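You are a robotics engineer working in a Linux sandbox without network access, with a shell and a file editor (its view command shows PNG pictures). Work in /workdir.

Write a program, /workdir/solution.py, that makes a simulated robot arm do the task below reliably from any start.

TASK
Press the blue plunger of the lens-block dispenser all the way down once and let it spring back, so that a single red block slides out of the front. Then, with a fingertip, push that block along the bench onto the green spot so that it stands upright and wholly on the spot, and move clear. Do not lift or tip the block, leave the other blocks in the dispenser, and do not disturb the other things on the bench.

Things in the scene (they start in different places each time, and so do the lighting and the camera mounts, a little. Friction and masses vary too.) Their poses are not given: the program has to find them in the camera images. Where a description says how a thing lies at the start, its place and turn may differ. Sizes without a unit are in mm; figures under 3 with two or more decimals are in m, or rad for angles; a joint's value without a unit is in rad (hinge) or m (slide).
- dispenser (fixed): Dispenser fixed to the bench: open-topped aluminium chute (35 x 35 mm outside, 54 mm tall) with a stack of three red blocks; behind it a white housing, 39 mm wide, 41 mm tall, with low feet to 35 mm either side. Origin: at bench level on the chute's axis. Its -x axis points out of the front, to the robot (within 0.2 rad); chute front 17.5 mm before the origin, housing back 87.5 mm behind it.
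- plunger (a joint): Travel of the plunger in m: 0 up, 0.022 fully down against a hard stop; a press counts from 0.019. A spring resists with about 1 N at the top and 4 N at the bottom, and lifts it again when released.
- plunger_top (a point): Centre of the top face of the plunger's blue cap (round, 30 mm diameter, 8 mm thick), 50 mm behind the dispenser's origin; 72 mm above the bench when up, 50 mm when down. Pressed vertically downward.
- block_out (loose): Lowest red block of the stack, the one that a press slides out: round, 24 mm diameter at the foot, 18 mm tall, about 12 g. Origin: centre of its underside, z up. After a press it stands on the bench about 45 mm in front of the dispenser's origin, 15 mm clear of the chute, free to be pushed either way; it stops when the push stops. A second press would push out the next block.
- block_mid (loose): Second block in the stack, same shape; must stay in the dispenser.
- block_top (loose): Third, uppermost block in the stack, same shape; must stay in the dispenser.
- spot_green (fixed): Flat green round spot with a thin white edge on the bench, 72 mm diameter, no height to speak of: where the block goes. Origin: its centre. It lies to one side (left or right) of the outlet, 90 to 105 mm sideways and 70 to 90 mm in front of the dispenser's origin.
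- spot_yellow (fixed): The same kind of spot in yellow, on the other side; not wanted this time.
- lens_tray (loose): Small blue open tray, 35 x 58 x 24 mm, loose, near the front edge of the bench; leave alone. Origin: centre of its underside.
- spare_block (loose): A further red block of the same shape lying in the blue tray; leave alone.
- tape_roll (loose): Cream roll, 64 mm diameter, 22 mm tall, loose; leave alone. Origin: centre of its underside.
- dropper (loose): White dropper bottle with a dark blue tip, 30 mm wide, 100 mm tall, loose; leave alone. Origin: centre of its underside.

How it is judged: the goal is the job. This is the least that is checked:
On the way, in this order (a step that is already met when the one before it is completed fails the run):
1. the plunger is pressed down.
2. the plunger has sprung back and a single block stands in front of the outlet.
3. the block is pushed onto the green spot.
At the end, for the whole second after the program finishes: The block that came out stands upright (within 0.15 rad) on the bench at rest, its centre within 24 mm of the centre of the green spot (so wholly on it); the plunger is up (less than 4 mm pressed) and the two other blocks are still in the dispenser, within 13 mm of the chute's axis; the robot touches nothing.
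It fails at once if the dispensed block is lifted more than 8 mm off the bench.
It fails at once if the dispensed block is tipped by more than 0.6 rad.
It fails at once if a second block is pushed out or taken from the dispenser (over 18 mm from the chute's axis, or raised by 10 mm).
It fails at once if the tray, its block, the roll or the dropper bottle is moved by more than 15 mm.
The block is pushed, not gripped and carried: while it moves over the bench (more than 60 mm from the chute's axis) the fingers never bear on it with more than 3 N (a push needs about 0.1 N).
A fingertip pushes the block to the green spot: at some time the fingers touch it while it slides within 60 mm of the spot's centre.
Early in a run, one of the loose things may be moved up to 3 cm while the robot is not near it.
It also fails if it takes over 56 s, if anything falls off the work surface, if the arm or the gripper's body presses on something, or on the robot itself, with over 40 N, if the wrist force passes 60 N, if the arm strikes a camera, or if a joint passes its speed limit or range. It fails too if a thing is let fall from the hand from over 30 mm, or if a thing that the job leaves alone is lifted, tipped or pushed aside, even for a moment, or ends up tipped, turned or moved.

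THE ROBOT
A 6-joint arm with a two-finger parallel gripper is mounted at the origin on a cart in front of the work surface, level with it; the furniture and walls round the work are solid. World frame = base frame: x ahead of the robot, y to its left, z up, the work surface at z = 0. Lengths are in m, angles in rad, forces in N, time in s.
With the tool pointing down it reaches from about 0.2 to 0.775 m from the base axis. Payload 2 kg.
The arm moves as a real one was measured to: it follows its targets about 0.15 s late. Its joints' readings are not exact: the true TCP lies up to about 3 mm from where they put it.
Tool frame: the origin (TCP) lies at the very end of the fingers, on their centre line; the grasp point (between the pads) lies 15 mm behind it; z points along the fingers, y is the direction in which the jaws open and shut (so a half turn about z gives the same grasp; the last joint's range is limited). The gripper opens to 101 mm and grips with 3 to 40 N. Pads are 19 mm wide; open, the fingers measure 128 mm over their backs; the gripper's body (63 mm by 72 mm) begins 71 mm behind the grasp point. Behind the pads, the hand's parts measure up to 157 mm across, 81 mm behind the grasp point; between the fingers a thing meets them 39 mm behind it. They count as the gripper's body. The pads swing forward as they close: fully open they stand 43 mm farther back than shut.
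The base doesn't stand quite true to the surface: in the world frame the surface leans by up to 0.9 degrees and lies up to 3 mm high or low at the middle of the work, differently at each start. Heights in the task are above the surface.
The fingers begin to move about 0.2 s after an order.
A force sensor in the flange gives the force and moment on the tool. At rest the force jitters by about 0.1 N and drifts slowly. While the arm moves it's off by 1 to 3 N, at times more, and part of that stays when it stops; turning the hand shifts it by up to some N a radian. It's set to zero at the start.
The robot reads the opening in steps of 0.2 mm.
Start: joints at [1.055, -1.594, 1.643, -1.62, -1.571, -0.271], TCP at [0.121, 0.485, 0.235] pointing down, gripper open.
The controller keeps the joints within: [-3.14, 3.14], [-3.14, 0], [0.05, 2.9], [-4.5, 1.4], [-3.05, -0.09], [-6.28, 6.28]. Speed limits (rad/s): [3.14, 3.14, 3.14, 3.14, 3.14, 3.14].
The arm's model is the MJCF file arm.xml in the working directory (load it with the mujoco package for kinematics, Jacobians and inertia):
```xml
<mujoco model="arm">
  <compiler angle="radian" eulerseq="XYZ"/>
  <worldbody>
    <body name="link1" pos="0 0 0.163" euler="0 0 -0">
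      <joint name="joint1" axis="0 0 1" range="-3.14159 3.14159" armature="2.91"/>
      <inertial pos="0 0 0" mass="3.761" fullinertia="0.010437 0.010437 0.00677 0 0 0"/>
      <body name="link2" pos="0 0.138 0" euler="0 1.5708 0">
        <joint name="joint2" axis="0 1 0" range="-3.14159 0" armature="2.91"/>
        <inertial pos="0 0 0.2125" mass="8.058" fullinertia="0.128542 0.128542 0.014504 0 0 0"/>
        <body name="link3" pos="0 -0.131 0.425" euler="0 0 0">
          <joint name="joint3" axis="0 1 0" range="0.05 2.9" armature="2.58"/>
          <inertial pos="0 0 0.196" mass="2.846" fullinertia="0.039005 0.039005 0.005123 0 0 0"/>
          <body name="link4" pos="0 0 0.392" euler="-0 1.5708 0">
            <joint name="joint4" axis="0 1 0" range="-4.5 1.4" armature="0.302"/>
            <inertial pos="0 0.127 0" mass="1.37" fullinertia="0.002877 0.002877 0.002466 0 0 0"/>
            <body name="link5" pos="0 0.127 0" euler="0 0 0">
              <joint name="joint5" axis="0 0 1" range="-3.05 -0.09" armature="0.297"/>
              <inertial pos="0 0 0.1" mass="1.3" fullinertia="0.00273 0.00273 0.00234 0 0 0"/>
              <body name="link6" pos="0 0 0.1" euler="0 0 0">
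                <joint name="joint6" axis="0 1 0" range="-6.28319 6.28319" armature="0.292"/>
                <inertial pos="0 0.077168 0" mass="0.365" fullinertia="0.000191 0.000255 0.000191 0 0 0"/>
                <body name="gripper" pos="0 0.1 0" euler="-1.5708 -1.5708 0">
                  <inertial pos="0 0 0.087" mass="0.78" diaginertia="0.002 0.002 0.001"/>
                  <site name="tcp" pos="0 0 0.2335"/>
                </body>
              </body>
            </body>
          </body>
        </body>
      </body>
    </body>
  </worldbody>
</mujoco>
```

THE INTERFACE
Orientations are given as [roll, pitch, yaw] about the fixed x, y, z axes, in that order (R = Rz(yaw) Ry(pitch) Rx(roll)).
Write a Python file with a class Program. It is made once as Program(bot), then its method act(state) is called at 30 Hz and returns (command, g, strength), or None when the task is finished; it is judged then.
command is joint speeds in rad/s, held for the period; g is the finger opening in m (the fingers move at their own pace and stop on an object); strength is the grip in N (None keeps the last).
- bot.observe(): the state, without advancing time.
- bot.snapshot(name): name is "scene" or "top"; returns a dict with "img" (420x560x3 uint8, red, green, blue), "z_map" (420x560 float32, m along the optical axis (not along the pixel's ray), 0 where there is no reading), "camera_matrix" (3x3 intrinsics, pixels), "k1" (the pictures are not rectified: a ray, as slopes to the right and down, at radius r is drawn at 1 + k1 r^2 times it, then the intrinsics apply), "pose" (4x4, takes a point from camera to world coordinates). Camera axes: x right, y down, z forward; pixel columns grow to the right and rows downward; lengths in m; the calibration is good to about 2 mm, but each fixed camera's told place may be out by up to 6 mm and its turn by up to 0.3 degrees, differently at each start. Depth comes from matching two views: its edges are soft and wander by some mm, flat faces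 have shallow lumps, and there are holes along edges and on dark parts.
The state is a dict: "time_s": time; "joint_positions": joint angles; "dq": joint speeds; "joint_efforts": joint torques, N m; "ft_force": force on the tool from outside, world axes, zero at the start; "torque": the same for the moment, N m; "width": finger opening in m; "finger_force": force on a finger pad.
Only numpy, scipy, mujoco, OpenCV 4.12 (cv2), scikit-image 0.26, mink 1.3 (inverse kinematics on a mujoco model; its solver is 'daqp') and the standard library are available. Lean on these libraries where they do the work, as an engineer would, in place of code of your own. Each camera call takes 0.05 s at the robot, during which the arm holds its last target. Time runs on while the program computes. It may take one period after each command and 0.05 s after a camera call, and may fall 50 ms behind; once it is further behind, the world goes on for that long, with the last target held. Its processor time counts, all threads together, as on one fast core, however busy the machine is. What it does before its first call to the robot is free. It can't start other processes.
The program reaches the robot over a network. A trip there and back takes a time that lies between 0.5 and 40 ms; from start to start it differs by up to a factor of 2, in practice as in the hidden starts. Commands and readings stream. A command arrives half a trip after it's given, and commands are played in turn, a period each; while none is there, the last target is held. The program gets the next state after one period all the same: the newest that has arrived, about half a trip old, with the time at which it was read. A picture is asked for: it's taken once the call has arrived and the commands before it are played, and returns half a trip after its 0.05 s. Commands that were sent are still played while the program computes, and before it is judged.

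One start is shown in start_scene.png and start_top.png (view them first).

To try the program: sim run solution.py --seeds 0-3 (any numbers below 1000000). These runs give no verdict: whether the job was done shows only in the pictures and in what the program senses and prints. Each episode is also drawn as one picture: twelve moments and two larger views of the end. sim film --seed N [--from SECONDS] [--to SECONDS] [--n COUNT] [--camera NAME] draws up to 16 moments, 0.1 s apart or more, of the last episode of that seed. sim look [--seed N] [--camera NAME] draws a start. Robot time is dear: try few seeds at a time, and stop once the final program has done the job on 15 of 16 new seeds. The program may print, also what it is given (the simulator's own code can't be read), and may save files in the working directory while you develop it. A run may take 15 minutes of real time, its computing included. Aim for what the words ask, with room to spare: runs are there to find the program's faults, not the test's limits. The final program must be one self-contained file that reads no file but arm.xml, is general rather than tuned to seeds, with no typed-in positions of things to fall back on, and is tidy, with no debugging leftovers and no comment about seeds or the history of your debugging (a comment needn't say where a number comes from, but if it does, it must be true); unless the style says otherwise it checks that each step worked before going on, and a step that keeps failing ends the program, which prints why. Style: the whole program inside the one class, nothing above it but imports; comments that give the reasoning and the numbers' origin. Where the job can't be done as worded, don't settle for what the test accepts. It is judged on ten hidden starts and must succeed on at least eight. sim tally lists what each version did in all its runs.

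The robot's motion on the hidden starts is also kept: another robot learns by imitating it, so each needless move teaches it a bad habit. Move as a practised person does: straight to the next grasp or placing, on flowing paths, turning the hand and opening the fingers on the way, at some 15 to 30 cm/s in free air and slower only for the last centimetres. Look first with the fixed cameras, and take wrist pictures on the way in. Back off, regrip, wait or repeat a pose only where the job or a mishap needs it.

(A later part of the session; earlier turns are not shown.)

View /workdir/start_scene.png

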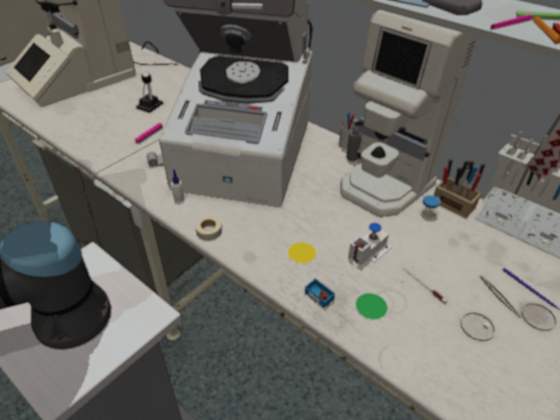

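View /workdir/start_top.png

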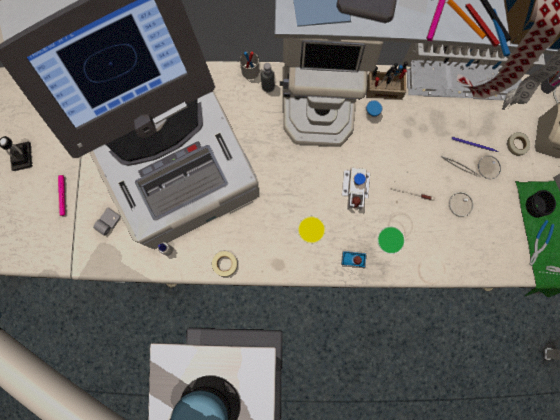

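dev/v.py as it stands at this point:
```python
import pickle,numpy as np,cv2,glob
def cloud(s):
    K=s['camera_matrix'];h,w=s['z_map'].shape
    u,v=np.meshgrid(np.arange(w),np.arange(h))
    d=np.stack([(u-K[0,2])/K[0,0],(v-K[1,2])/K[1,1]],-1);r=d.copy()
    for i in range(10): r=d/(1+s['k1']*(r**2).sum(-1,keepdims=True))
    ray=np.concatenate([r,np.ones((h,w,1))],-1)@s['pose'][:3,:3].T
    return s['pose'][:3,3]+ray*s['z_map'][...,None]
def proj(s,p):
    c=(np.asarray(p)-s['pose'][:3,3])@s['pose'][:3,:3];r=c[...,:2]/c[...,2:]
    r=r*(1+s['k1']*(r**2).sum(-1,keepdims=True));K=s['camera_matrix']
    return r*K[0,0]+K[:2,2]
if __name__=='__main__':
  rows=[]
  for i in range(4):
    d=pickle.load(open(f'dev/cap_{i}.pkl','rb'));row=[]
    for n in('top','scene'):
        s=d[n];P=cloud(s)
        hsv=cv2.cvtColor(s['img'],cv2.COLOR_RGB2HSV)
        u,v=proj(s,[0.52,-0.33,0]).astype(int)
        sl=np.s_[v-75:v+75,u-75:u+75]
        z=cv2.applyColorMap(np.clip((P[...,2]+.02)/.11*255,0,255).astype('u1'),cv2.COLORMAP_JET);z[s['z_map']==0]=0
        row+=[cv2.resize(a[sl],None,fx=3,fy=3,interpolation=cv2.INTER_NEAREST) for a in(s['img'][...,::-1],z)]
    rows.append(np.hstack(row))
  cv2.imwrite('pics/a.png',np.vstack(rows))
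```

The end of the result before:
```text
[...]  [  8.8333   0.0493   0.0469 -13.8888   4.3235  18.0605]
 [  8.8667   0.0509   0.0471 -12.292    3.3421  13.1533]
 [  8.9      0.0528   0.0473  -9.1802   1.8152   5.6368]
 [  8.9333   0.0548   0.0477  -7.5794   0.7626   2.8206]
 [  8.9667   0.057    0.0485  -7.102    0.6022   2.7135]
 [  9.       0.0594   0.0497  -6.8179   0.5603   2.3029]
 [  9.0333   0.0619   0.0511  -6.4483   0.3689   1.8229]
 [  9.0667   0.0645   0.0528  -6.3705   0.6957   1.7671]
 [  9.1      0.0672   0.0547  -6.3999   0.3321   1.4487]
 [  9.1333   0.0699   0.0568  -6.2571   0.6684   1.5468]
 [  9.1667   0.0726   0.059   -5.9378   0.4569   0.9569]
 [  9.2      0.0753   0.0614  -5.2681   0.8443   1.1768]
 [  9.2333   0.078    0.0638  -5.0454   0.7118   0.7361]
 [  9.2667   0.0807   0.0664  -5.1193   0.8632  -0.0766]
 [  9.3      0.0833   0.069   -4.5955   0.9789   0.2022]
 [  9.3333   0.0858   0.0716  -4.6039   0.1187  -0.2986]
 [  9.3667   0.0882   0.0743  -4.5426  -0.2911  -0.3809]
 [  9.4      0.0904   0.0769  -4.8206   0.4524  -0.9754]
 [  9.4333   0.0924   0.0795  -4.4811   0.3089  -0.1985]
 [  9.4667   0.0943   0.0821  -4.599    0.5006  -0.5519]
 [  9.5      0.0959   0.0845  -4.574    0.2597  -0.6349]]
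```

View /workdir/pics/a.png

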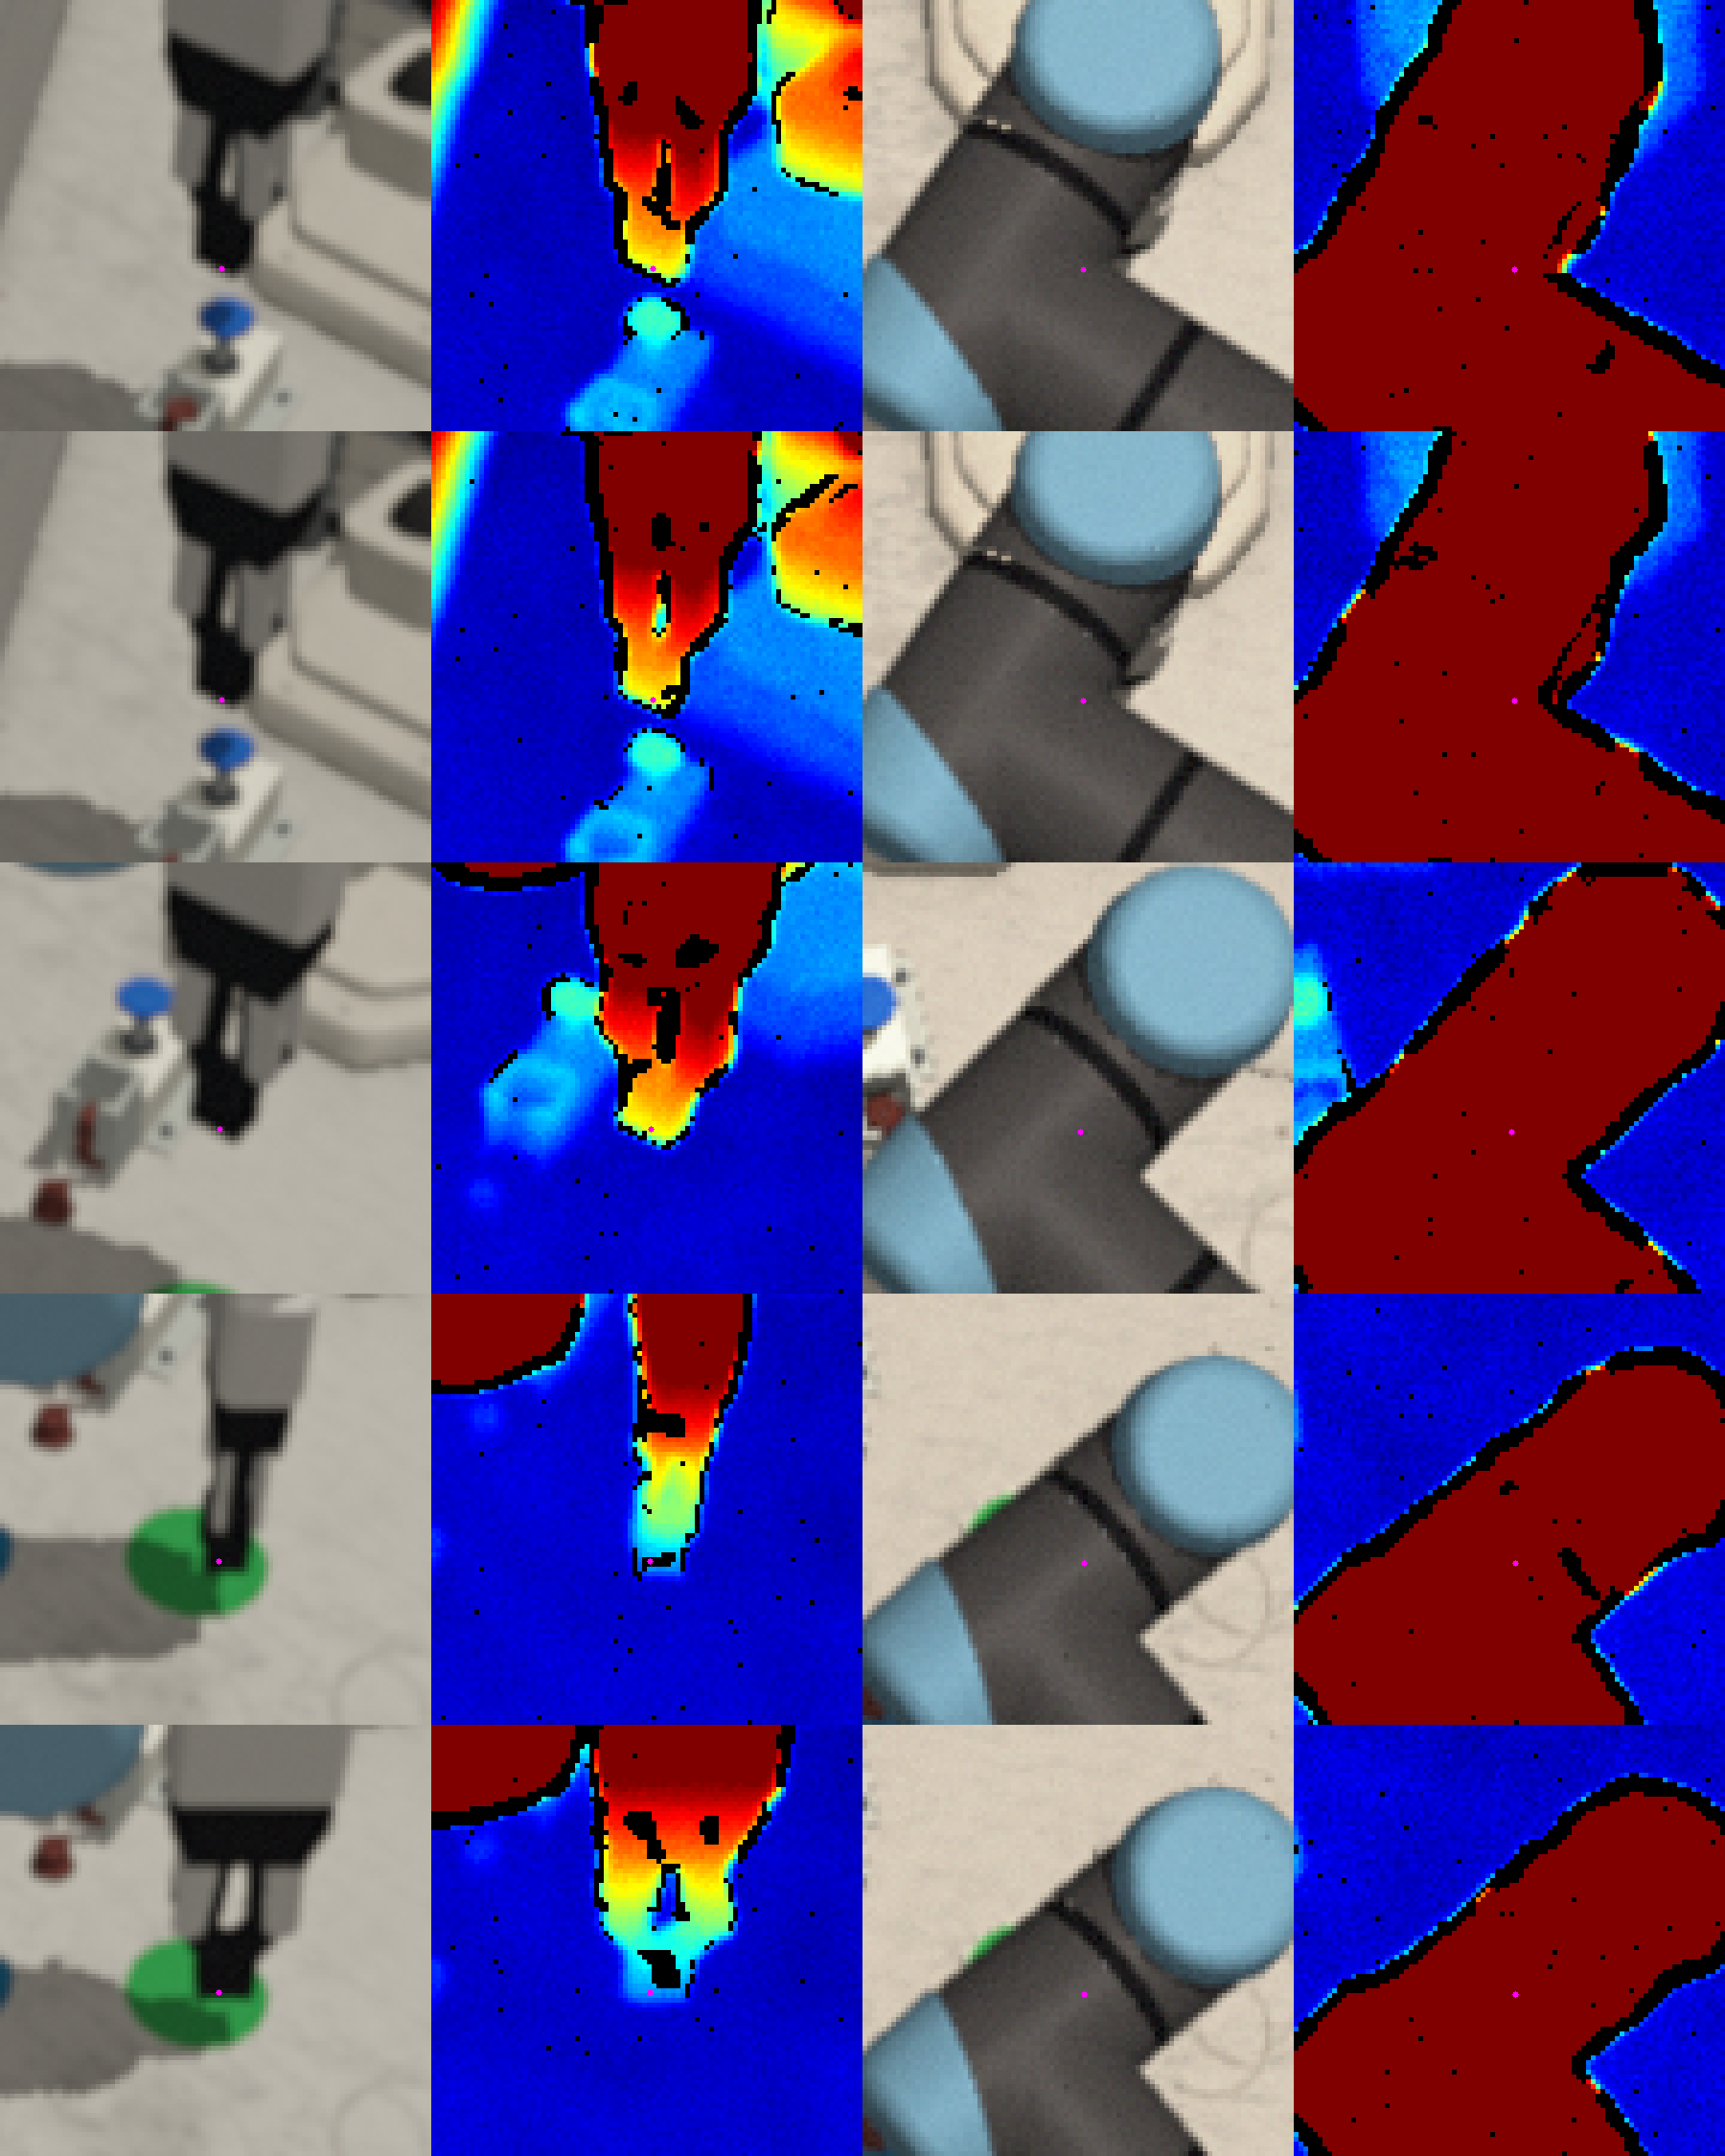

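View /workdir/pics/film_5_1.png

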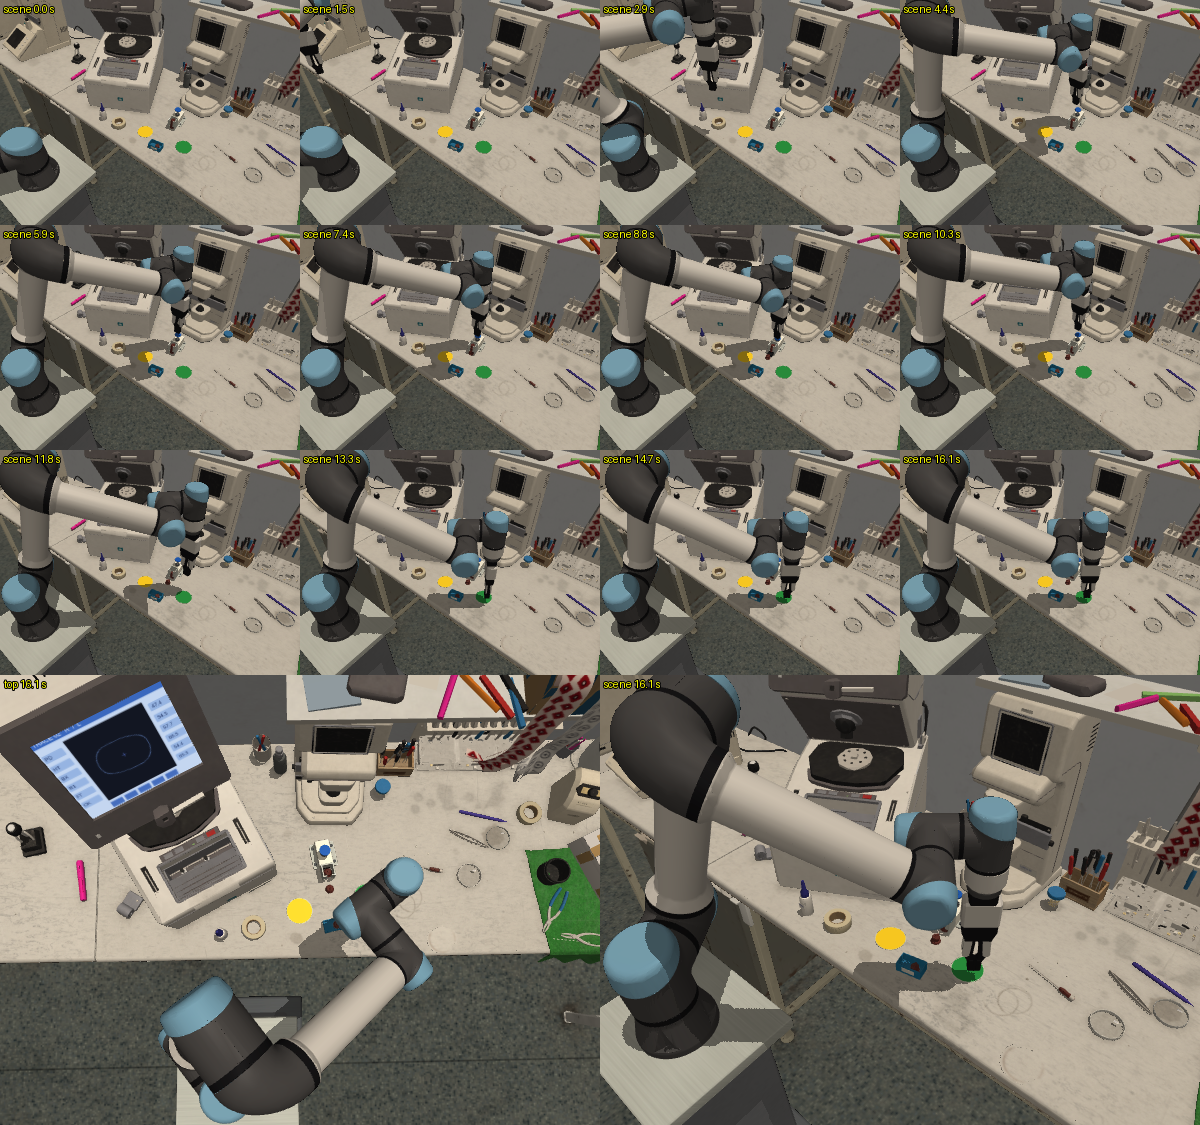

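```bash
cd /workdir; cat > dev/h2.py <<'E'
import sys;sys.path.insert(0,'dev')
from v import *
ims=[]
for i in range(4):
    d=pickle.load(open(f'dev/cap_{i}.pkl','rb'));row=[]
    for n in('top','scene'):
        ok=d[n]['z_map']>0;P=cloud(d[n])[ok];C=d[n]['img'][ok][:,::-1]
        im=np.zeros((500,600,3),'u1')
        for j in np.argsort(P[:,2]):
            p=P[j]
            if .3<p[0]<.8 and -.45<p[1]<.15 and p[2]>-.05:
                c=C[j] if p[2]<.03 else cv2.applyColorMap(np.uint8([[min(p[2]/.4,1)*255]]),cv2.COLORMAP_JET)[0,0]
                cv2.circle(im,(int((.15-p[1])*1000),int((.8-p[0])*1000)),2,c.tolist(),-1)
        for k in range(0,600,100):cv2.line(im,(0,k),(600,k),(90,90,90));cv2.line(im,(k+50,0),(k+50,600),(90,90,90))
        row.append(im)
    ims.append(np.hstack(row+[cv2.resize(d['top']['img'][...,::-1],(666,500))]))
cv2.imwrite('pics/a.png',np.vstack(ims))
E
python dev/h2.py
```

View /workdir/pics/a.png

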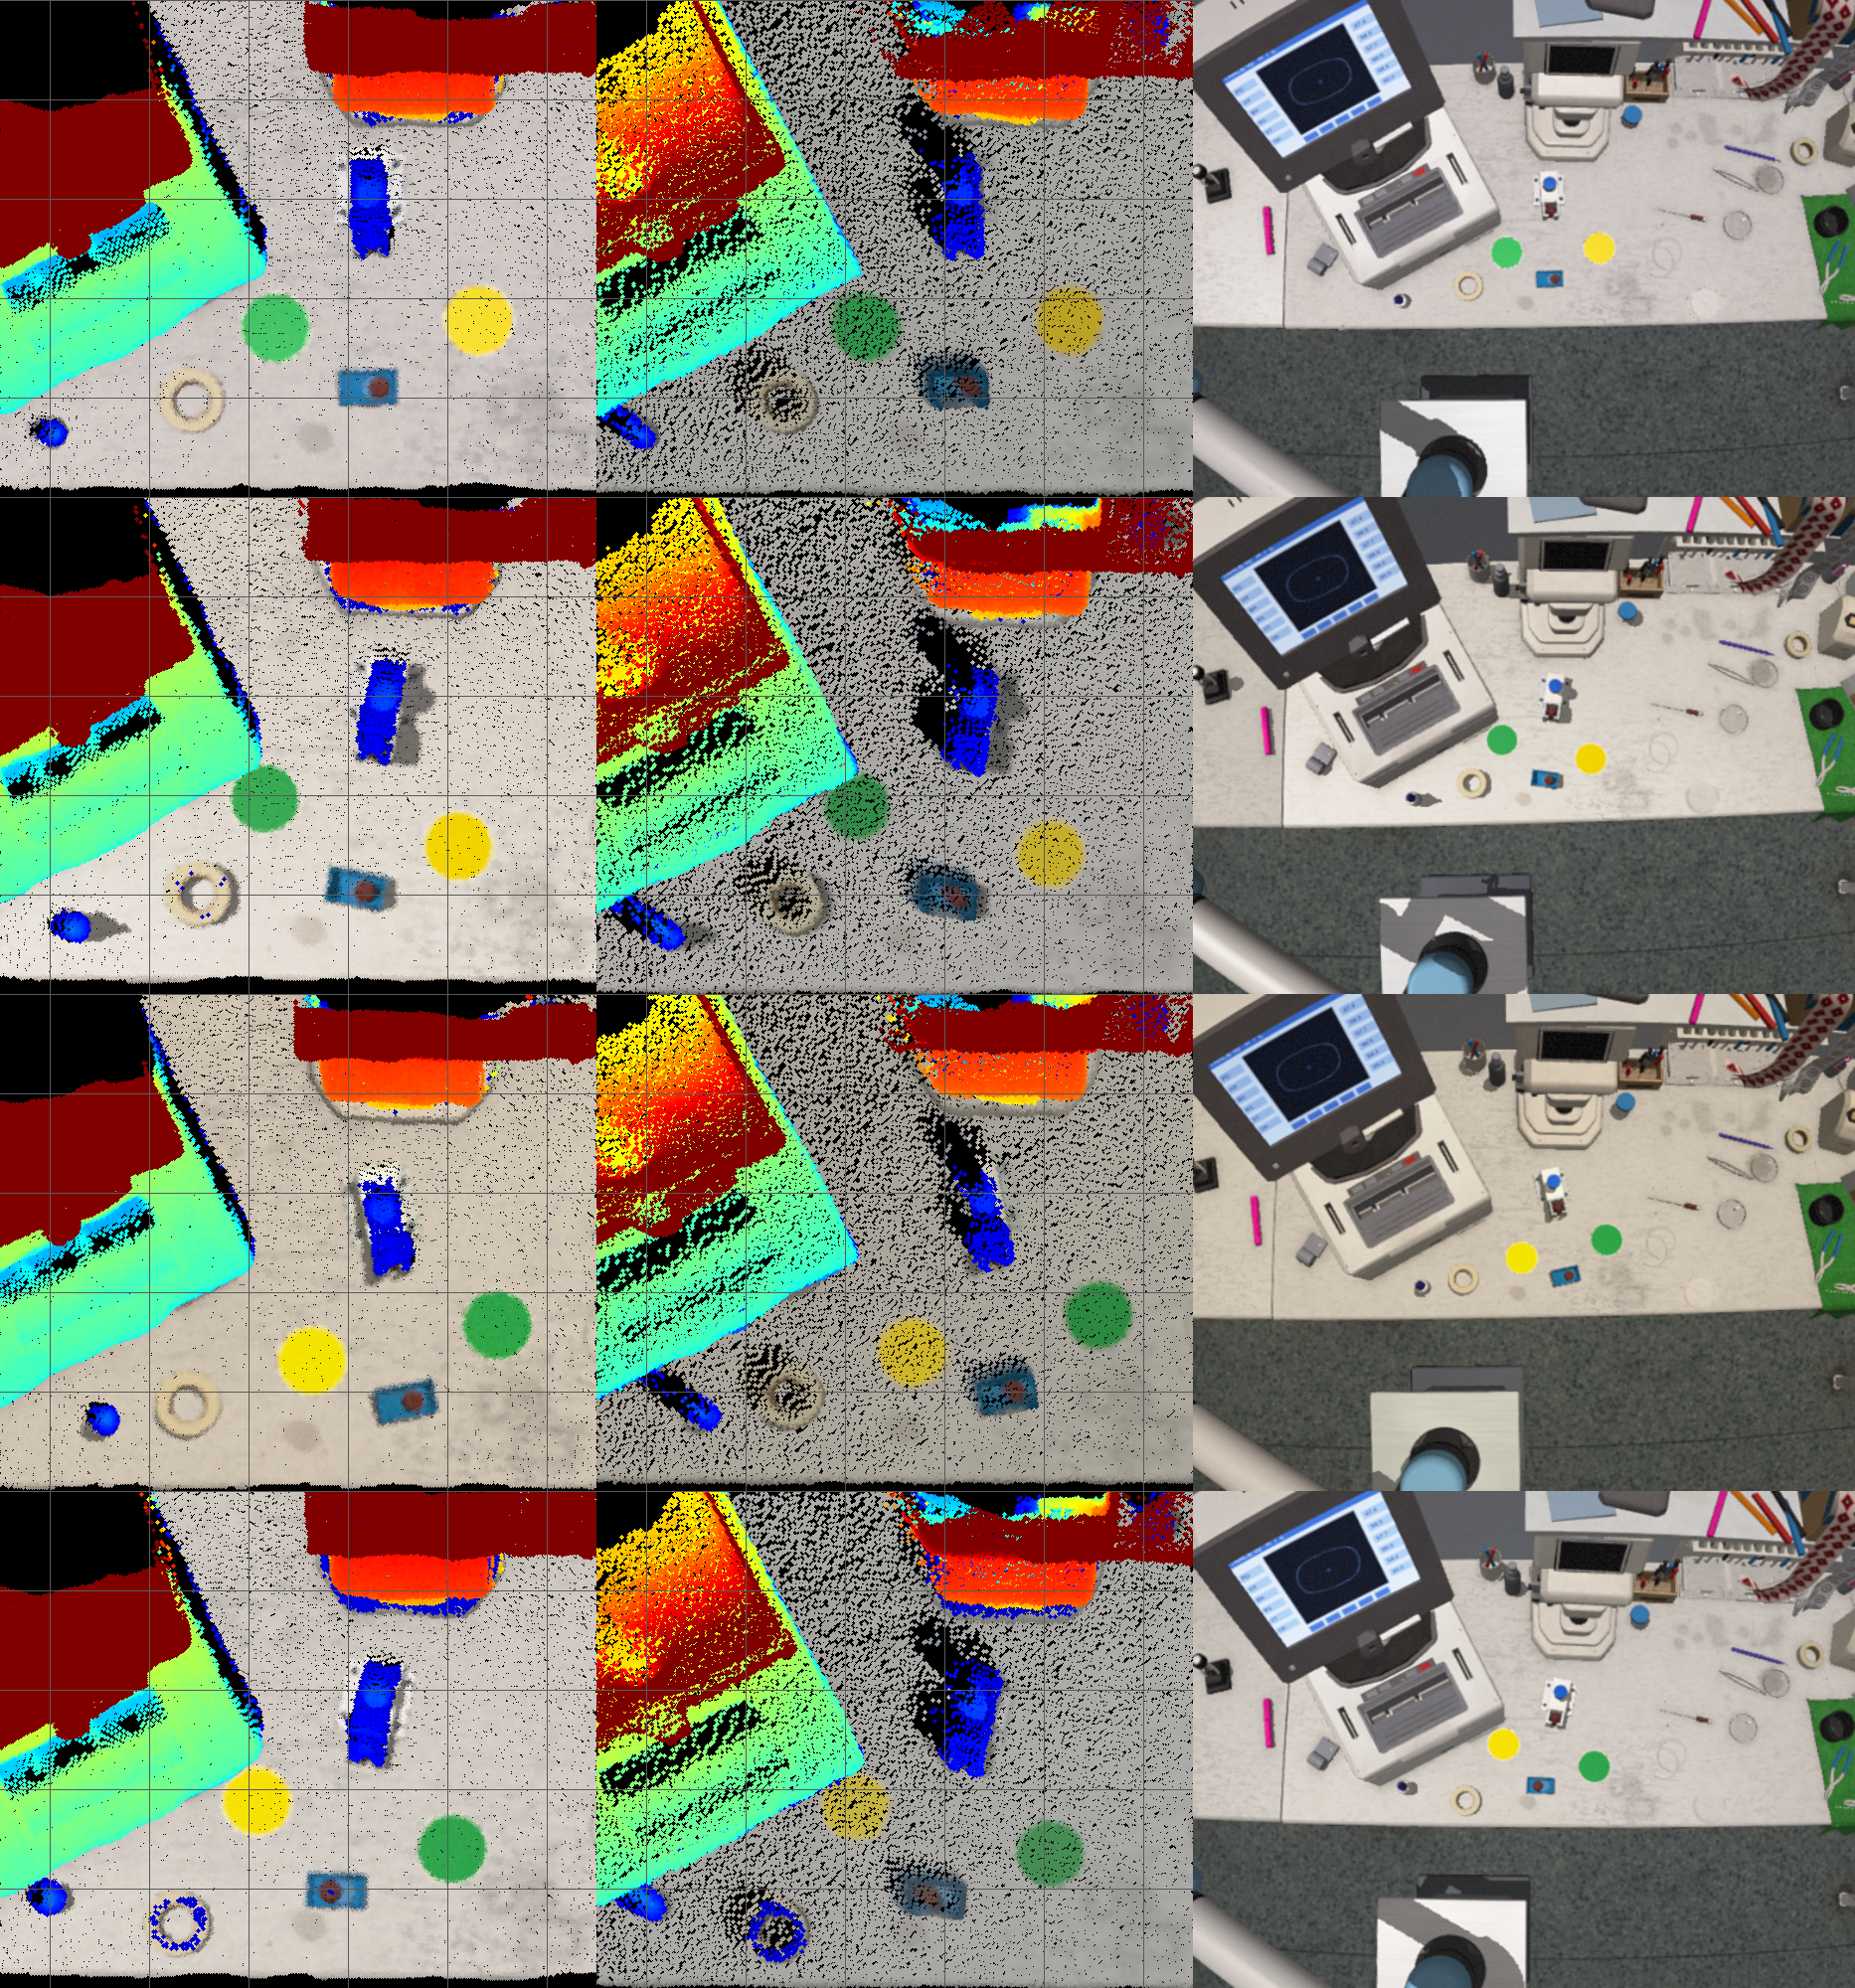

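```bash
cd /workdir; cat > solution.py <<'E'
import cv2
import mink
import mujoco
import numpy as np
from scipy.ndimage import map_coordinates
from scipy.spatial.transform import Rotation, Slerp


class Program:
    """Press the dispenser's plunger once, then push the block onto the green spot.

    The shut fingers serve as one fingertip for both jobs. The cameras' told poses are good
    enough to hit the 30 mm cap, but not to keep a round block on a 19 mm wide fingertip.
    So the press is also a calibration: the hard stop gives the bench's height, and a picture
    of the fingertip resting on it ties the scene camera to the arm. Units are m, rad, s, N.
    """

    class Failure(Exception):
        """A step did not work; the message says why."""

    DT = 1 / 30
    UP = np.array([0.0, 0.0, 1.0])

    # Sizes from the task's description.
    CAP_UP, CAP_DOWN = 0.072, 0.050     # height of the cap's top face
    CAP_MIDDLE = 0.068                  # the cap is 8 mm thick; its outline centres on its middle
    CAP_TO_CHUTE, CAP_TO_BLOCK = 0.050, 0.095
    CAP_RADIUS, SPOT_RADIUS, BLOCK_RADIUS = 0.015, 0.036, 0.012
    STACK_TOP = 0.054
    BLOCK_MIDDLE = 0.008                # 18 mm tall and narrower on top, so a little under half
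    TIP_HALF = np.array([0.0095, 0.0135])   # tool x: 19 mm pads; tool y: (128 - 101) mm of finger

    # The shut hand above the chute's height, as (height, half size in tool x, in tool y):
    # read off scene pictures, and widened to the stated 63 mm where the body begins.
    HAND_SLICES = ((0.060, 0.013, 0.032), (0.085, 0.032, 0.040), (0.130, 0.032, 0.043))

    # OpenCV HSV ranges, wide enough for shadow. Red wraps round hue 0.
    BLUE = ((104, 100, 50), (116, 255, 255))
    GREEN = ((52, 70, 40), (82, 255, 255))
    RED = ((170, 70, 22), (10, 255, 255))

    FREE_SPEED, NEAR_SPEED, PUSH_SPEED, PRESS_SPEED = 0.28, 0.15, 0.07, 0.04
    CREEP_SPEED = 0.011     # the arm's 0.15 s lag makes this some 20 N at the hard stop
    ACCELERATION = 0.6
    STOP_FORCE = 7.5        # the spring gives 4 N at most; the rest allows for sensor error
    TIP_CLEARANCE = 0.003   # push low, so that friction cannot tip the block
    RUN_UP = 0.010          # gap between fingertip and block on the way down
    GOOD_ENOUGH = 0.019     # 24 mm is wholly on the spot; less 5 mm for the measurement

    def __init__(self, bot):
        self.bot = bot
        model = mujoco.MjModel.from_xml_path("arm.xml")
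        self.commanded = mink.Configuration(model)
        self.measured = mink.Configuration(model)
        self.tool_task = mink.FrameTask("tcp", "site", position_cost=1.0, orientation_cost=1.0)
        self.limits = [mink.ConfigurationLimit(model)]
        self.steps = self.job()

    def act(self, state):
        self.state = state
        try:
            return next(self.steps, None)
        except self.Failure as failure:
            print(f"Stopped: {failure}")
            return None

    # ------------------------------------------------------------------ the job

    def job(self):
        self.commanded.update(self.state["joint_positions"])
        self.position, self.rotation = self.tool_pose()
        self.survey()
        yield from self.press()
        block = self.find_block(self.bottom_picture, self.outlet(), 0.025)
        if block is None:
            yield from self.move_clear()
            block = self.find_block(self.bot.snapshot("scene"), self.outlet(), 0.025)
        if block is None:
            raise self.Failure("no block seen at the outlet; a second press could eject two")

        for attempt in range(3):
            yield from self.push(block, check_plunger=attempt == 0)
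            block = self.find_block(self.bot.snapshot("scene"), self.spot, 0.09)
            if block is None:
                raise self.Failure("the block cannot be seen after the push")
            miss = np.linalg.norm((block - self.spot)[:2])
            if miss < self.GOOD_ENOUGH:
                print(f"Done: the block stands {1000 * miss:.0f} mm from the spot's centre.")
                return
        raise self.Failure(f"after three pushes the block is still {1000 * miss:.0f} mm off")

    def press(self):
        """Fly to the cap, shutting and turning the hand on the way, and press it to the stop."""
        cap = self.cap
        # The hand stays level until it is past whatever stands near the route, then curves down.
        heading = self.unit((cap - self.position)[:2])
        offsets = self.obstacles[:, :2] - cap[:2]
        on_route = (offsets @ heading < 0) & (np.abs(offsets @ [-heading[1], heading[0]]) < 0.05)
        level = max(self.position[2], self.obstacles[on_route, 2].max(initial=0.0) + 0.04)
        # The bench's height is known to a few mm so far, so the last 7 mm are crept.
        route = [(np.r_[cap[:2], level], self.FREE_SPEED, 0.12),
                 (self.above(cap, self.CAP_UP + 0.006), self.FREE_SPEED, 0.0),
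                 (self.above(cap, self.CAP_DOWN + 0.010), self.PRESS_SPEED, 0.0),
                 (self.above(cap, self.CAP_DOWN + 0.007), self.PRESS_SPEED / 2, 0.0)]
        rotation = self.hand_rotation(self.unit(self.spot - self.outlet()), 0.0)
        free_forces = []
        for command in self.glide(route, rotation, turned_by=0.85, end_speed=self.CREEP_SPEED):
            yield command
            # The sensor's offset changes with the pose, so it is read just before contact.
            if self.height(self.tool_pose()[0]) > self.CAP_UP + 0.004:
                free_forces.append(self.state["ft_force"][2])
            elif self.state["ft_force"][2] - np.median(free_forces[-6:]) > self.STOP_FORCE:
                break
        while self.state["ft_force"][2] - np.median(free_forces[-6:]) < self.STOP_FORCE:
            if self.height(self.position) < self.CAP_DOWN - 0.012:
                yield from self.move_clear()
                raise self.Failure("the fingertip did not meet the plunger's stop")
            yield self.servo(self.position - self.UP * self.CREEP_SPEED * self.DT, rotation)

        # The target has run on past the stop: take it back at once, to keep the force small.
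        stop, stop_rotation = self.tool_pose()
        yield self.servo(np.r_[self.position[:2], stop[2]], rotation)
        if self.height(stop) > self.CAP_DOWN + 0.012:
            yield from self.move_clear()
            raise self.Failure("the plunger jammed before it was down")
        self.bottom_picture = self.bot.snapshot("scene")
        self.calibrate(self.bottom_picture, stop, stop_rotation)

    def push(self, block, check_plunger):
        """Hop to the far side of the block, push it in a straight line to the spot, move clear."""
        direction = self.unit(self.spot - block)
        reach = self.BLOCK_RADIUS + self.TIP_HALF[1]
        start, end = block - direction * (reach + self.RUN_UP), self.spot - direction * reach
        lean = self.choose_lean(start, end, direction)
        if lean is None:
            yield from self.move_clear()
            raise self.Failure("there is no room for the hand to push the block")
        rotation = self.hand_rotation(direction, lean)
        low = self.TIP_CLEARANCE + self.TIP_HALF[0] * abs(np.sin(lean))
        hop = self.CAP_UP + 0.028
        # The first corner's rounding begins at the cap's top, so the finger leaves it vertically.
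        route = [(self.above(self.position, hop), self.NEAR_SPEED, hop - self.CAP_UP),
                 (self.above(start, hop), self.FREE_SPEED, 0.05),
                 (self.above(start, 0.025), self.NEAR_SPEED, 0.0),
                 (self.above(start, low), self.PUSH_SPEED, 0.007),
                 (self.above(block - direction * (reach - 0.003), low), self.PRESS_SPEED, 0.0),
                 (self.above(end, low), self.PUSH_SPEED, 0.0)]
        recent = []
        for command in self.glide(route, rotation, turned_by=0.5, turn_from=0.08):
            yield command
            height = self.height(self.tool_pose()[0])
            if check_plunger and height > self.CAP_UP + 0.005:
                check_plunger = False
                if not self.plunger_is_up(self.bot.snapshot("scene")):
                    yield from self.move_clear()
                    raise self.Failure("the plunger did not spring back")
            # The block needs 0.1 N and the sensor errs by 1 to 3 N: 10 N means an obstacle.
            if height > self.STACK_TOP + 0.01 or not recent:
                recent.append(self.state["ft_force"])
            elif not check_plunger and np.linalg.norm(self.state["ft_force"] - recent[-1]) > 10:
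                yield from self.move_clear(-direction)
                raise self.Failure("the hand met an obstacle during the push")
        yield from self.move_clear(-direction)

    def move_clear(self, backward=np.zeros(3)):
        """Draw back from the block before rising, so as not to brush it, and come to rest."""
        back = self.position + backward * 0.012 + self.UP * 0.004
        clear = self.above(back + backward * 0.01, self.CAP_UP + 0.02)
        yield from self.glide([(back, self.NEAR_SPEED, 0.008), (clear, self.NEAR_SPEED, 0.0)],
                              self.rotation)
        for _ in range(4):      # the arm's lag
            yield self.servo(self.position, self.rotation)

    def choose_lean(self, start, end, direction):
        """The least sideways lean that keeps the hand's body off the tall things by the stroke.

        A lean about the push direction leaves the pushing face upright. In push coordinates
        each slice of the hand sweeps a rectangle, which is tested against all that is taller.
        """
        across = np.cross(self.UP, direction)
        offsets = self.obstacles - (start + end) / 2
        half_stroke = np.linalg.norm(end - start) / 2
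        toward_robot = -np.sign(across @ start)

        def clearance(lean):
            gaps = []
            for height, half_x, half_y in self.HAND_SLICES:
                tall = offsets[offsets[:, 2] > height]
                along = np.abs(tall @ direction) - half_stroke - half_y
                aside = np.abs(tall @ across - height * np.tan(lean)) - half_x
                gaps.append(np.hypot(along.clip(0), aside.clip(0)).min(initial=1.0))
            return min(gaps)

        # Even the least lean is not nil: it takes the finger links away from the chute.
        leans = toward_robot * np.radians([5, 8, 11, 14, 17, 20])
        gaps = np.array([clearance(lean) for lean in leans])
        best = np.argmax(gaps.clip(max=0.018))
        return leans[best] if gaps[best] > 0.003 else None

    def hand_rotation(self, direction, lean):
        """Pointing down, a finger's back facing along direction, leaning to that line's left."""
        x_axis = np.cross(self.UP, direction)
        if x_axis[0] < 0:       # of the two equal choices, the one that turns the last joint least
            x_axis = -x_axis
        down = np.column_stack([x_axis, np.cross(-self.UP, x_axis), -self.UP])
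        return Rotation.from_rotvec(-lean * direction) * Rotation.from_matrix(down)

    # ------------------------------------------------------------------ seeing

    def survey(self):
        """Find the bench, the dispenser, the spot and the obstacles before the arm hides them."""
        for _ in range(3):
            top, scene = self.bot.snapshot("top"), self.bot.snapshot("scene")
            layout = self.find_layout(top)
            if layout is None:
                continue
            cap_pixel, stack_pixel, spot_pixel, rough_cap = layout
            caps = [blob for blob in self.blobs(scene, self.BLUE)
                    if np.linalg.norm(blob["point"] - rough_cap) < 0.03]
            if caps:
                break
        else:
            raise self.Failure("the dispenser and the green spot were not found")
        self.cap_blob, self.first_picture = max(caps, key=lambda blob: blob["area"]), scene

        top_cloud, scene_cloud = self.cloud(top), self.cloud(scene)
        top_bench = self.bench = self.fit_bench(top_cloud, rough_cap)
        self.cap = self.locate(top, cap_pixel, self.CAP_MIDDLE)
        self.spot = self.locate(top, spot_pixel, 0.0)
        self.front = self.unit(self.locate(top, stack_pixel, self.STACK_TOP) - self.cap)
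        near = np.linalg.norm((top_cloud - self.cap)[:, :2], axis=1) < 0.3
        self.obstacles = top_cloud[near & (self.height(top_cloud) > self.STACK_TOP)]

        # The two cameras err independently, so their mean is the better guess.
        top_cap = self.cap
        self.bench = self.fit_bench(scene_cloud, rough_cap)
        scene_cap = self.locate(scene, self.cap_blob["pixel"], self.CAP_MIDDLE)
        self.bench = (top_bench + self.bench) / 2
        self.shift_layout((top_cap + scene_cap) / 2)

    def find_layout(self, picture):
        """Pixels of the cap, the stack and the spot: the trio that lies as the task describes.

        Other blue, red and green things are on the bench, so colour alone is not enough.
        """
        def disc_like(blob, radius):
            return 0.5 < blob["area"] / (np.pi * radius ** 2) < 1.7

        def apart(a, b):
            return np.linalg.norm((a["point"] - b["point"])[:2])

        spots = [b for b in self.blobs(picture, self.GREEN)
                 if disc_like(b, self.SPOT_RADIUS) and abs(b["point"][2]) < 0.025]
        caps = [b for b in self.blobs(picture, self.BLUE)
                if disc_like(b, self.CAP_RADIUS) and abs(b["point"][2] - self.CAP_UP) < 0.025]
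        stacks = [b for b in self.blobs(picture, self.RED) if 0.02 < b["point"][2] < 0.075]
        # The spot's stated range puts it 150 to 175 mm from the cap.
        trios = [(cap, stack, spot) for cap in caps for stack in stacks for spot in spots
                 if abs(apart(cap, stack) - self.CAP_TO_CHUTE) < 0.015
                 and stack["point"][0] < cap["point"][0] and 0.13 < apart(cap, spot) < 0.195]
        if not trios:
            return None
        cap, stack, spot = max(trios, key=lambda trio: trio[1]["area"])
        return cap["pixel"], stack["pixel"], spot["pixel"], cap["point"]

    def calibrate(self, picture, tip, rotation):
        """Correct the bench's height and the scene camera from the fingertip at the hard stop."""
        self.bench[2] += self.height(tip) - self.CAP_DOWN
        self.pixel_error = self.fingertip_shift(picture, tip, rotation)
        if self.pixel_error is None:
            raise self.Failure("the fingertip was not found in the scene picture")
        self.shift_layout(self.locate(self.first_picture, self.cap_blob["pixel"] - self.pixel_error,
                                      self.CAP_MIDDLE))

    def fingertip_shift(self, picture, tip, rotation):
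        """How many pixels the black fingertip is drawn from where the joint readings put it."""
        # The outline of the tip's last 20 mm, without its upper edges, where the finger goes on.
        corners = np.array([[x, y, z] for z in (0.0, -0.02) for x in (-1, 1) for y in (-1, 1)])
        pixels = self.project(picture, tip + rotation.apply(corners * np.r_[self.TIP_HALF, 1.0]))
        hull = cv2.convexHull(pixels.astype(np.float32), returnPoints=False).ravel()
        points, normals = [], []
        for i, j in zip(hull, np.roll(hull, -1)):
            if min(i, j) < 4:
                edge = pixels[j] - pixels[i]
                normal = np.array([edge[1], -edge[0]]) / np.linalg.norm(edge)
                normal *= np.sign(normal @ (pixels[i] - pixels.mean(axis=0)))
                for share in (0.2, 0.4, 0.6, 0.8):
                    points.append(pixels[i] + share * edge)
                    normals.append(normal)
        points, normals = np.array(points), np.array(normals)
        brightness = np.maximum.reduce(cv2.split(picture["img"])).astype(np.float32)

        def sample(shifts, outward):
            at = shifts[:, None] + points + outward * normals
            return map_coordinates(brightness, [at[..., 1], at[..., 0]], order=1).mean(axis=1)

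        # First any place that is black inside and bright outside, within the 8 px (20 mm) that
        # the stated errors can reach; then the steepest edge, which no backdrop biases.
        best = np.zeros(2)
        for span, step, width, weight in ((8.0, 1.0, 1.5, 3.0), (1.5, 0.125, 0.75, 1.0)):
            axis = np.arange(-span, span + step / 2, step)
            shifts = best + np.stack(np.meshgrid(axis, axis), axis=-1).reshape(-1, 2)
            best = shifts[np.argmax(sample(shifts, width) - weight * sample(shifts, -width))]
        return best if sample(best[None], 2.0)[0] > 2 * sample(best[None], -2.0)[0] else None

    def find_block(self, picture, near, radius):
        """Where a block stands on the bench within radius of near, or None."""
        found = []
        for blob in self.blobs(picture, self.RED):
            place = self.locate(picture, blob["pixel"] - self.pixel_error, self.BLOCK_MIDDLE)
            distance = np.linalg.norm((place - near)[:2])
            # A block shows about 5 cm2; the stack, seen through the chute's slot, is higher up.
            if distance < radius and blob["area"] > 2e-4 and self.height(blob["point"]) < 0.028:
                found.append((distance, place))
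        return min(found, key=lambda entry: entry[0])[1] if found else None

    def plunger_is_up(self, picture):
        """Whether the cap's lower rim is drawn where it was at the start (22 mm are 7 px)."""
        return any(np.linalg.norm(blob["pixel"] - self.cap_blob["pixel"]) < 10
                   and abs(blob["bottom"] - self.cap_blob["bottom"]) <= 2
                   for blob in self.blobs(picture, self.BLUE))

    def blobs(self, picture, colour):
        """Patches of one colour: centre pixel, lowest row, point by depth and area in m2."""
        hsv = cv2.cvtColor(picture["img"], cv2.COLOR_RGB2HSV)
        low, high = colour
        if low[0] < high[0]:
            mask = cv2.inRange(hsv, low, high)
        else:
            mask = (cv2.inRange(hsv, low, (180, *high[1:])) | cv2.inRange(hsv, (0, *low[1:]), high))
        _, labels, stats, centres = cv2.connectedComponentsWithStats(mask)
        found = []
        for label in np.flatnonzero(stats[1:, cv2.CC_STAT_AREA] >= 10) + 1:
            left, upper, width, height, count = stats[label]
            box = np.s_[upper:upper + height, left:left + width]
            depths = picture["z_map"][box][labels[box] == label]
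            if depths.any():
                depth = np.median(depths[depths > 0])
                point = picture["pose"][:3, 3] + depth * self.rays(picture, centres[label])[0]
                area = count * (depth / picture["camera_matrix"][0, 0]) ** 2
                found.append({"pixel": centres[label], "bottom": upper + height,
                              "point": point, "area": area})
        return found

    def cloud(self, picture):
        """World points of every second pixel that has a depth."""
        rows, columns = 2 * np.array(np.nonzero(picture["z_map"][::2, ::2]))
        rays = self.rays(picture, np.column_stack([columns, rows]))
        return picture["pose"][:3, 3] + rays * picture["z_map"][rows, columns, None]

    @staticmethod
    def fit_bench(cloud, centre):
        """The plane z = a x + b y + c of the bench round centre, dropping what stands on it."""
        points = cloud[np.linalg.norm((cloud - centre)[:, :2], axis=1) < 0.22]
        terms = np.column_stack([points[:, :2], np.ones(len(points))])
        plane = np.zeros(3)
        for band in (0.025, 0.01, 0.005, 0.005):
            flat = np.abs(points[:, 2] - terms @ plane) < band
            plane = np.linalg.lstsq(terms[flat], points[flat, 2], rcond=None)[0]
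        return plane

    @staticmethod
    def rays(picture, pixels):
        """World directions of pixels, scaled to unit depth."""
        slopes = cv2.undistortPoints(np.reshape(pixels, (-1, 1, 2)).astype(float),
                                     picture["camera_matrix"], np.array([picture["k1"], 0, 0, 0]))
        return np.column_stack([slopes[:, 0], np.ones(len(slopes))]) @ picture["pose"][:3, :3].T

    @staticmethod
    def project(picture, points):
        local = (points - picture["pose"][:3, 3]) @ picture["pose"][:3, :3]
        return cv2.projectPoints(local, np.zeros(3), np.zeros(3), picture["camera_matrix"],
                                 np.array([picture["k1"], 0, 0, 0]))[0][:, 0]

    def locate(self, picture, pixel, height):
        """The bench point under something of known height: more exact than the depth map."""
        origin, ray = picture["pose"][:3, 3], self.rays(picture, pixel)[0]
        depth = (height - self.height(origin)) / (ray[2] - ray[:2] @ self.bench[:2])
        return self.above(origin + depth * ray, 0.0)

    def shift_layout(self, cap):
        """Move all that the top camera saw so that the cap stands over a better known place."""
        shift = self.above(cap, 0.0) - self.cap
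        self.cap, self.spot = self.cap + shift, self.spot + shift
        self.obstacles = self.obstacles + shift

    def outlet(self):
        return self.cap + self.CAP_TO_BLOCK * self.front

    def height(self, points):
        return points[..., 2] - points[..., :2] @ self.bench[:2] - self.bench[2]

    def above(self, point, height):
        return point + self.UP * (height - self.height(point))

    @staticmethod
    def unit(vector):
        """The vector's horizontal direction."""
        flat = vector * [1.0, 1.0, 0.0][:len(vector)]
        return flat / np.linalg.norm(flat)

    # ------------------------------------------------------------------ moving

    def tool_pose(self):
        self.measured.update(self.state["joint_positions"])
        pose = self.measured.get_transform_frame_to_world("tcp", "site")
        return pose.translation(), Rotation.from_matrix(pose.rotation().as_matrix())

    def servo(self, position, rotation):
        """The command that takes the arm's target to a pose in one period, fingers shut."""
        self.position, self.rotation = position, rotation
        self.tool_task.set_target(mink.SE3.from_rotation_and_translation(
            mink.SO3.from_matrix(rotation.as_matrix()), position))
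        before = self.commanded.q
        for _ in range(2):
            speeds = mink.solve_ik(self.commanded, [self.tool_task], self.DT, "daqp",
                                   damping=1e-8, limits=self.limits)
            self.commanded.integrate_inplace(speeds, self.DT)
        return (self.commanded.q - before) / self.DT, 0.0, 20.0

    def glide(self, route, rotation, turned_by=1.0, turn_from=0.0, end_speed=0.0):
        """Follow legs of (end point, speed, rounding of the corner there) in one motion.

        The hand turns to rotation between the shares turn_from and turned_by of the way.
        """
        points, limits = self.rounded_path(route)
        steps = np.diff(points, axis=0)
        lengths = np.linalg.norm(steps, axis=1)
        distance = np.r_[0.0, np.cumsum(lengths)]
        bends = np.linalg.norm(np.diff(steps / lengths[:, None], axis=0), axis=1)
        curvature = 2 * bends / (lengths[1:] + lengths[:-1]) + 1e-9
        squared = np.r_[0.0, np.minimum(limits[1:-1] ** 2, self.ACCELERATION / curvature),
                        end_speed ** 2]
        # The fastest profile under those limits that speeds up and brakes within ACCELERATION.
        gain = 2 * self.ACCELERATION * distance
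        squared = np.minimum(gain + np.minimum.accumulate(squared - gain),
                             np.minimum.accumulate((squared + gain)[::-1])[::-1] - gain)
        speed = np.sqrt(squared.clip(0))
        times = np.r_[0.0, np.cumsum(2 * lengths / (speed[1:] + speed[:-1]))]

        turn = Slerp([0, 1], Rotation.concatenate([self.rotation, rotation]))
        for time in np.linspace(0, times[-1], int(np.ceil(times[-1] / self.DT)) + 1)[1:]:
            way = np.interp(time, times, distance) / distance[-1]
            share = np.clip((way - turn_from) / (turned_by - turn_from), 0, 1)
            position = np.array([np.interp(time, times, axis) for axis in points.T])
            yield self.servo(position, turn(share * share * (3 - 2 * share)))

    def rounded_path(self, route):
        """Points some 0.5 mm apart along the route, and the speed allowed at each."""
        points, limits = [self.position[None]], [[0.0]]

        def add(middle, end, speed):
            """A quadratic Bezier curve from the last point."""
            begin = points[-1][-1]
            count = int((np.linalg.norm(middle - begin) + np.linalg.norm(end - middle)) / 0.0005)
            if count:
                t = np.linspace(0, 1, count + 1)[1:, None]
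                points.append((1 - t) ** 2 * begin + 2 * t * (1 - t) * middle + t ** 2 * end)
                limits.append(np.full(count, speed))

        for index, (corner, speed, rounding) in enumerate(route):
            here = points[-1][-1]
            ahead = route[min(index + 1, len(route) - 1)][0]
            before, after = np.linalg.norm(corner - here), np.linalg.norm(ahead - corner)
            rounding = min(rounding, before, after)
            entry = corner + (here - corner) * rounding / max(before, 1e-9)
            add((here + entry) / 2, entry, speed)
            add(corner, corner + (ahead - corner) * rounding / max(after, 1e-9), speed)
        return np.vstack(points), np.concatenate(limits)
E
cat > dev/tail.py <<'E'

import pickle, time, os
_P = Program
class Program(_P):
    def __init__(s, bot):
        s.pics=[]; s.log=[]; s.info={}
        class B:
            def snapshot(_, n):
                p=bot.snapshot(n); s.pics.append((n,len(s.log),p)); return p
            def observe(_): return bot.observe()
        super().__init__(B())
    def calibrate(s,pic,tip,rot):
        c=s.cap.copy(); h=s.height(tip)-s.CAP_DOWN; s.info['tip']=(tip,rot.as_matrix())
        super().calibrate(pic,tip,rot)
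        print('bench err %.1f'%(h*1e3),'pix',s.pixel_error,'cap moved',((s.cap-c)*1e3).round(1),'cap',s.cap.round(3),'spot',s.spot.round(3),'slope',s.bench[:2].round(4))
    def choose_lean(s,a,b,d):
        l=super().choose_lean(a,b,d); l=FORCE_LEAN(l); print('lean',l and np.degrees(l).round(), 'dir',d.round(2)); s.dir=d; return l
    def find_block(s,pic,near,r):
        b=super().find_block(pic,near,r)
        if b is not None:
            d=s.dir if hasattr(s,'dir') else s.front
            print('block off: along %.1f left %.1f'%((b-near)@d*1e3,(b-near)@np.cross(s.UP,d)*1e3))
        return b
    def act(s,st):
        t=time.process_time(); r=super().act(st); t=time.process_time()-t
        s.log.append(np.r_[st['time_s'],s.position,s.tool_pose()[0],st['ft_force'],t,st['joint_positions']])
        if r is None:
            for k in ('cap','spot','front','bench','pixel_error','obstacles'): s.info[k]=getattr(s,k,None)
            name='/workdir/dev/run_%d.pkl'%(abs(s.pics[0][2]['pose'][0,3])*1e6); print(name)
            pickle.dump((np.array(s.log),s.pics,s.info),open(name,'wb'))
        return r
E
cat > dev/off.py <<'E'
import sys,pickle,time,glob,numpy as np
sys.path.insert(0,'.')
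from solution import Program
for i in range(4):
    d=pickle.load(open(f'dev/cap_{i}.pkl','rb'))
    class B:
        def snapshot(s,n): return d[n]
    p=Program(B());t=time.time();c=p.act(d['state']);print(time.time()-t,p.cap,p.spot,p.front,p.bench,c[0])
    dr=p.unit(p.spot-p.outlet());print(np.degrees(p.choose_lean(p.outlet()-dr*.0355,p.spot-dr*.0255,dr)), p.hand_rotation(dr,p.choose_lean(p.outlet()-dr*.0355,p.spot-dr*.0255,dr)).as_matrix()[:,2])
log,pics=pickle.load(open('dev/probe.pkl','rb'))
from scipy.spatial.transform import Rotation
for d in pics[1:]: print(p.fingertip_shift(d['scene'],d['tcp'][0],Rotation.from_matrix(d['tcp'][1])))
E
python dev/off.py
```

```text
0.035898447036743164 [ 0.60859889 -0.21837711 -0.00154615] [ 0.4725075  -0.12325092 -0.00294654] [-0.99980872 -0.01955818 -0.        ] [ 0.01188814  0.00183117 -0.00838138] [-2.28215539e-02 -1.96630942e-02  1.91631073e-02  4.99903362e-04
 -8.40422865e-08 -2.28021362e-02]
5.0 [ 0.08024447  0.03401394 -0.9961947 ]
0.031374216079711914 [ 5.96388109e-01 -2.33471657e-01  2.49327524e-05] [ 0.49377471 -0.11362886  0.00155668] [-0.98271597  0.18511978  0.        ] [0.00195114 0.01405691 0.00214319] [-2.26542460e-02 -2.02112261e-02  1.96971003e-02  5.14042834e-04
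 -8.34216429e-08 -2.26283480e-02]
17.0 [ 0.29118141  0.02635527 -0.95630476]
0.029380321502685547 [ 0.59007122 -0.23577174 -0.00544012] [ 0.47333712 -0.35176102 -0.00383084] [-0.98808544 -0.15390637  0.        ] [-0.0144159   0.00113436  0.00333374] [-2.24700404e-02 -2.02915458e-02  1.97753472e-02  5.16116399e-04
 -8.27424196e-08 -2.24381291e-02]
-5.0 [ 0.08501954 -0.01917816 -0.9961947 ]
0.027382612228393555 [ 0.58771051 -0.2293406   0.00543431] [ 0.438611   -0.30533007  0.00533325] [-0.97760088  0.21046736  0.        ] [-0.00569228  0.01372932  0.01192841] [-2.26077518e-02 -2.03668133e-02  1.96478301e-02  7.18900454e-04
 -8.32427061e-08 -2.25681114e-02]
-5.0 [ 0.0752024  -0.04405363 -0.9961947 ]
[ 0.375 -2.625]
[ 0.375 -2.625]
[ 0.5   -2.875]
[ 0.75  -3.125]
[ 0.75  -2.625]
```

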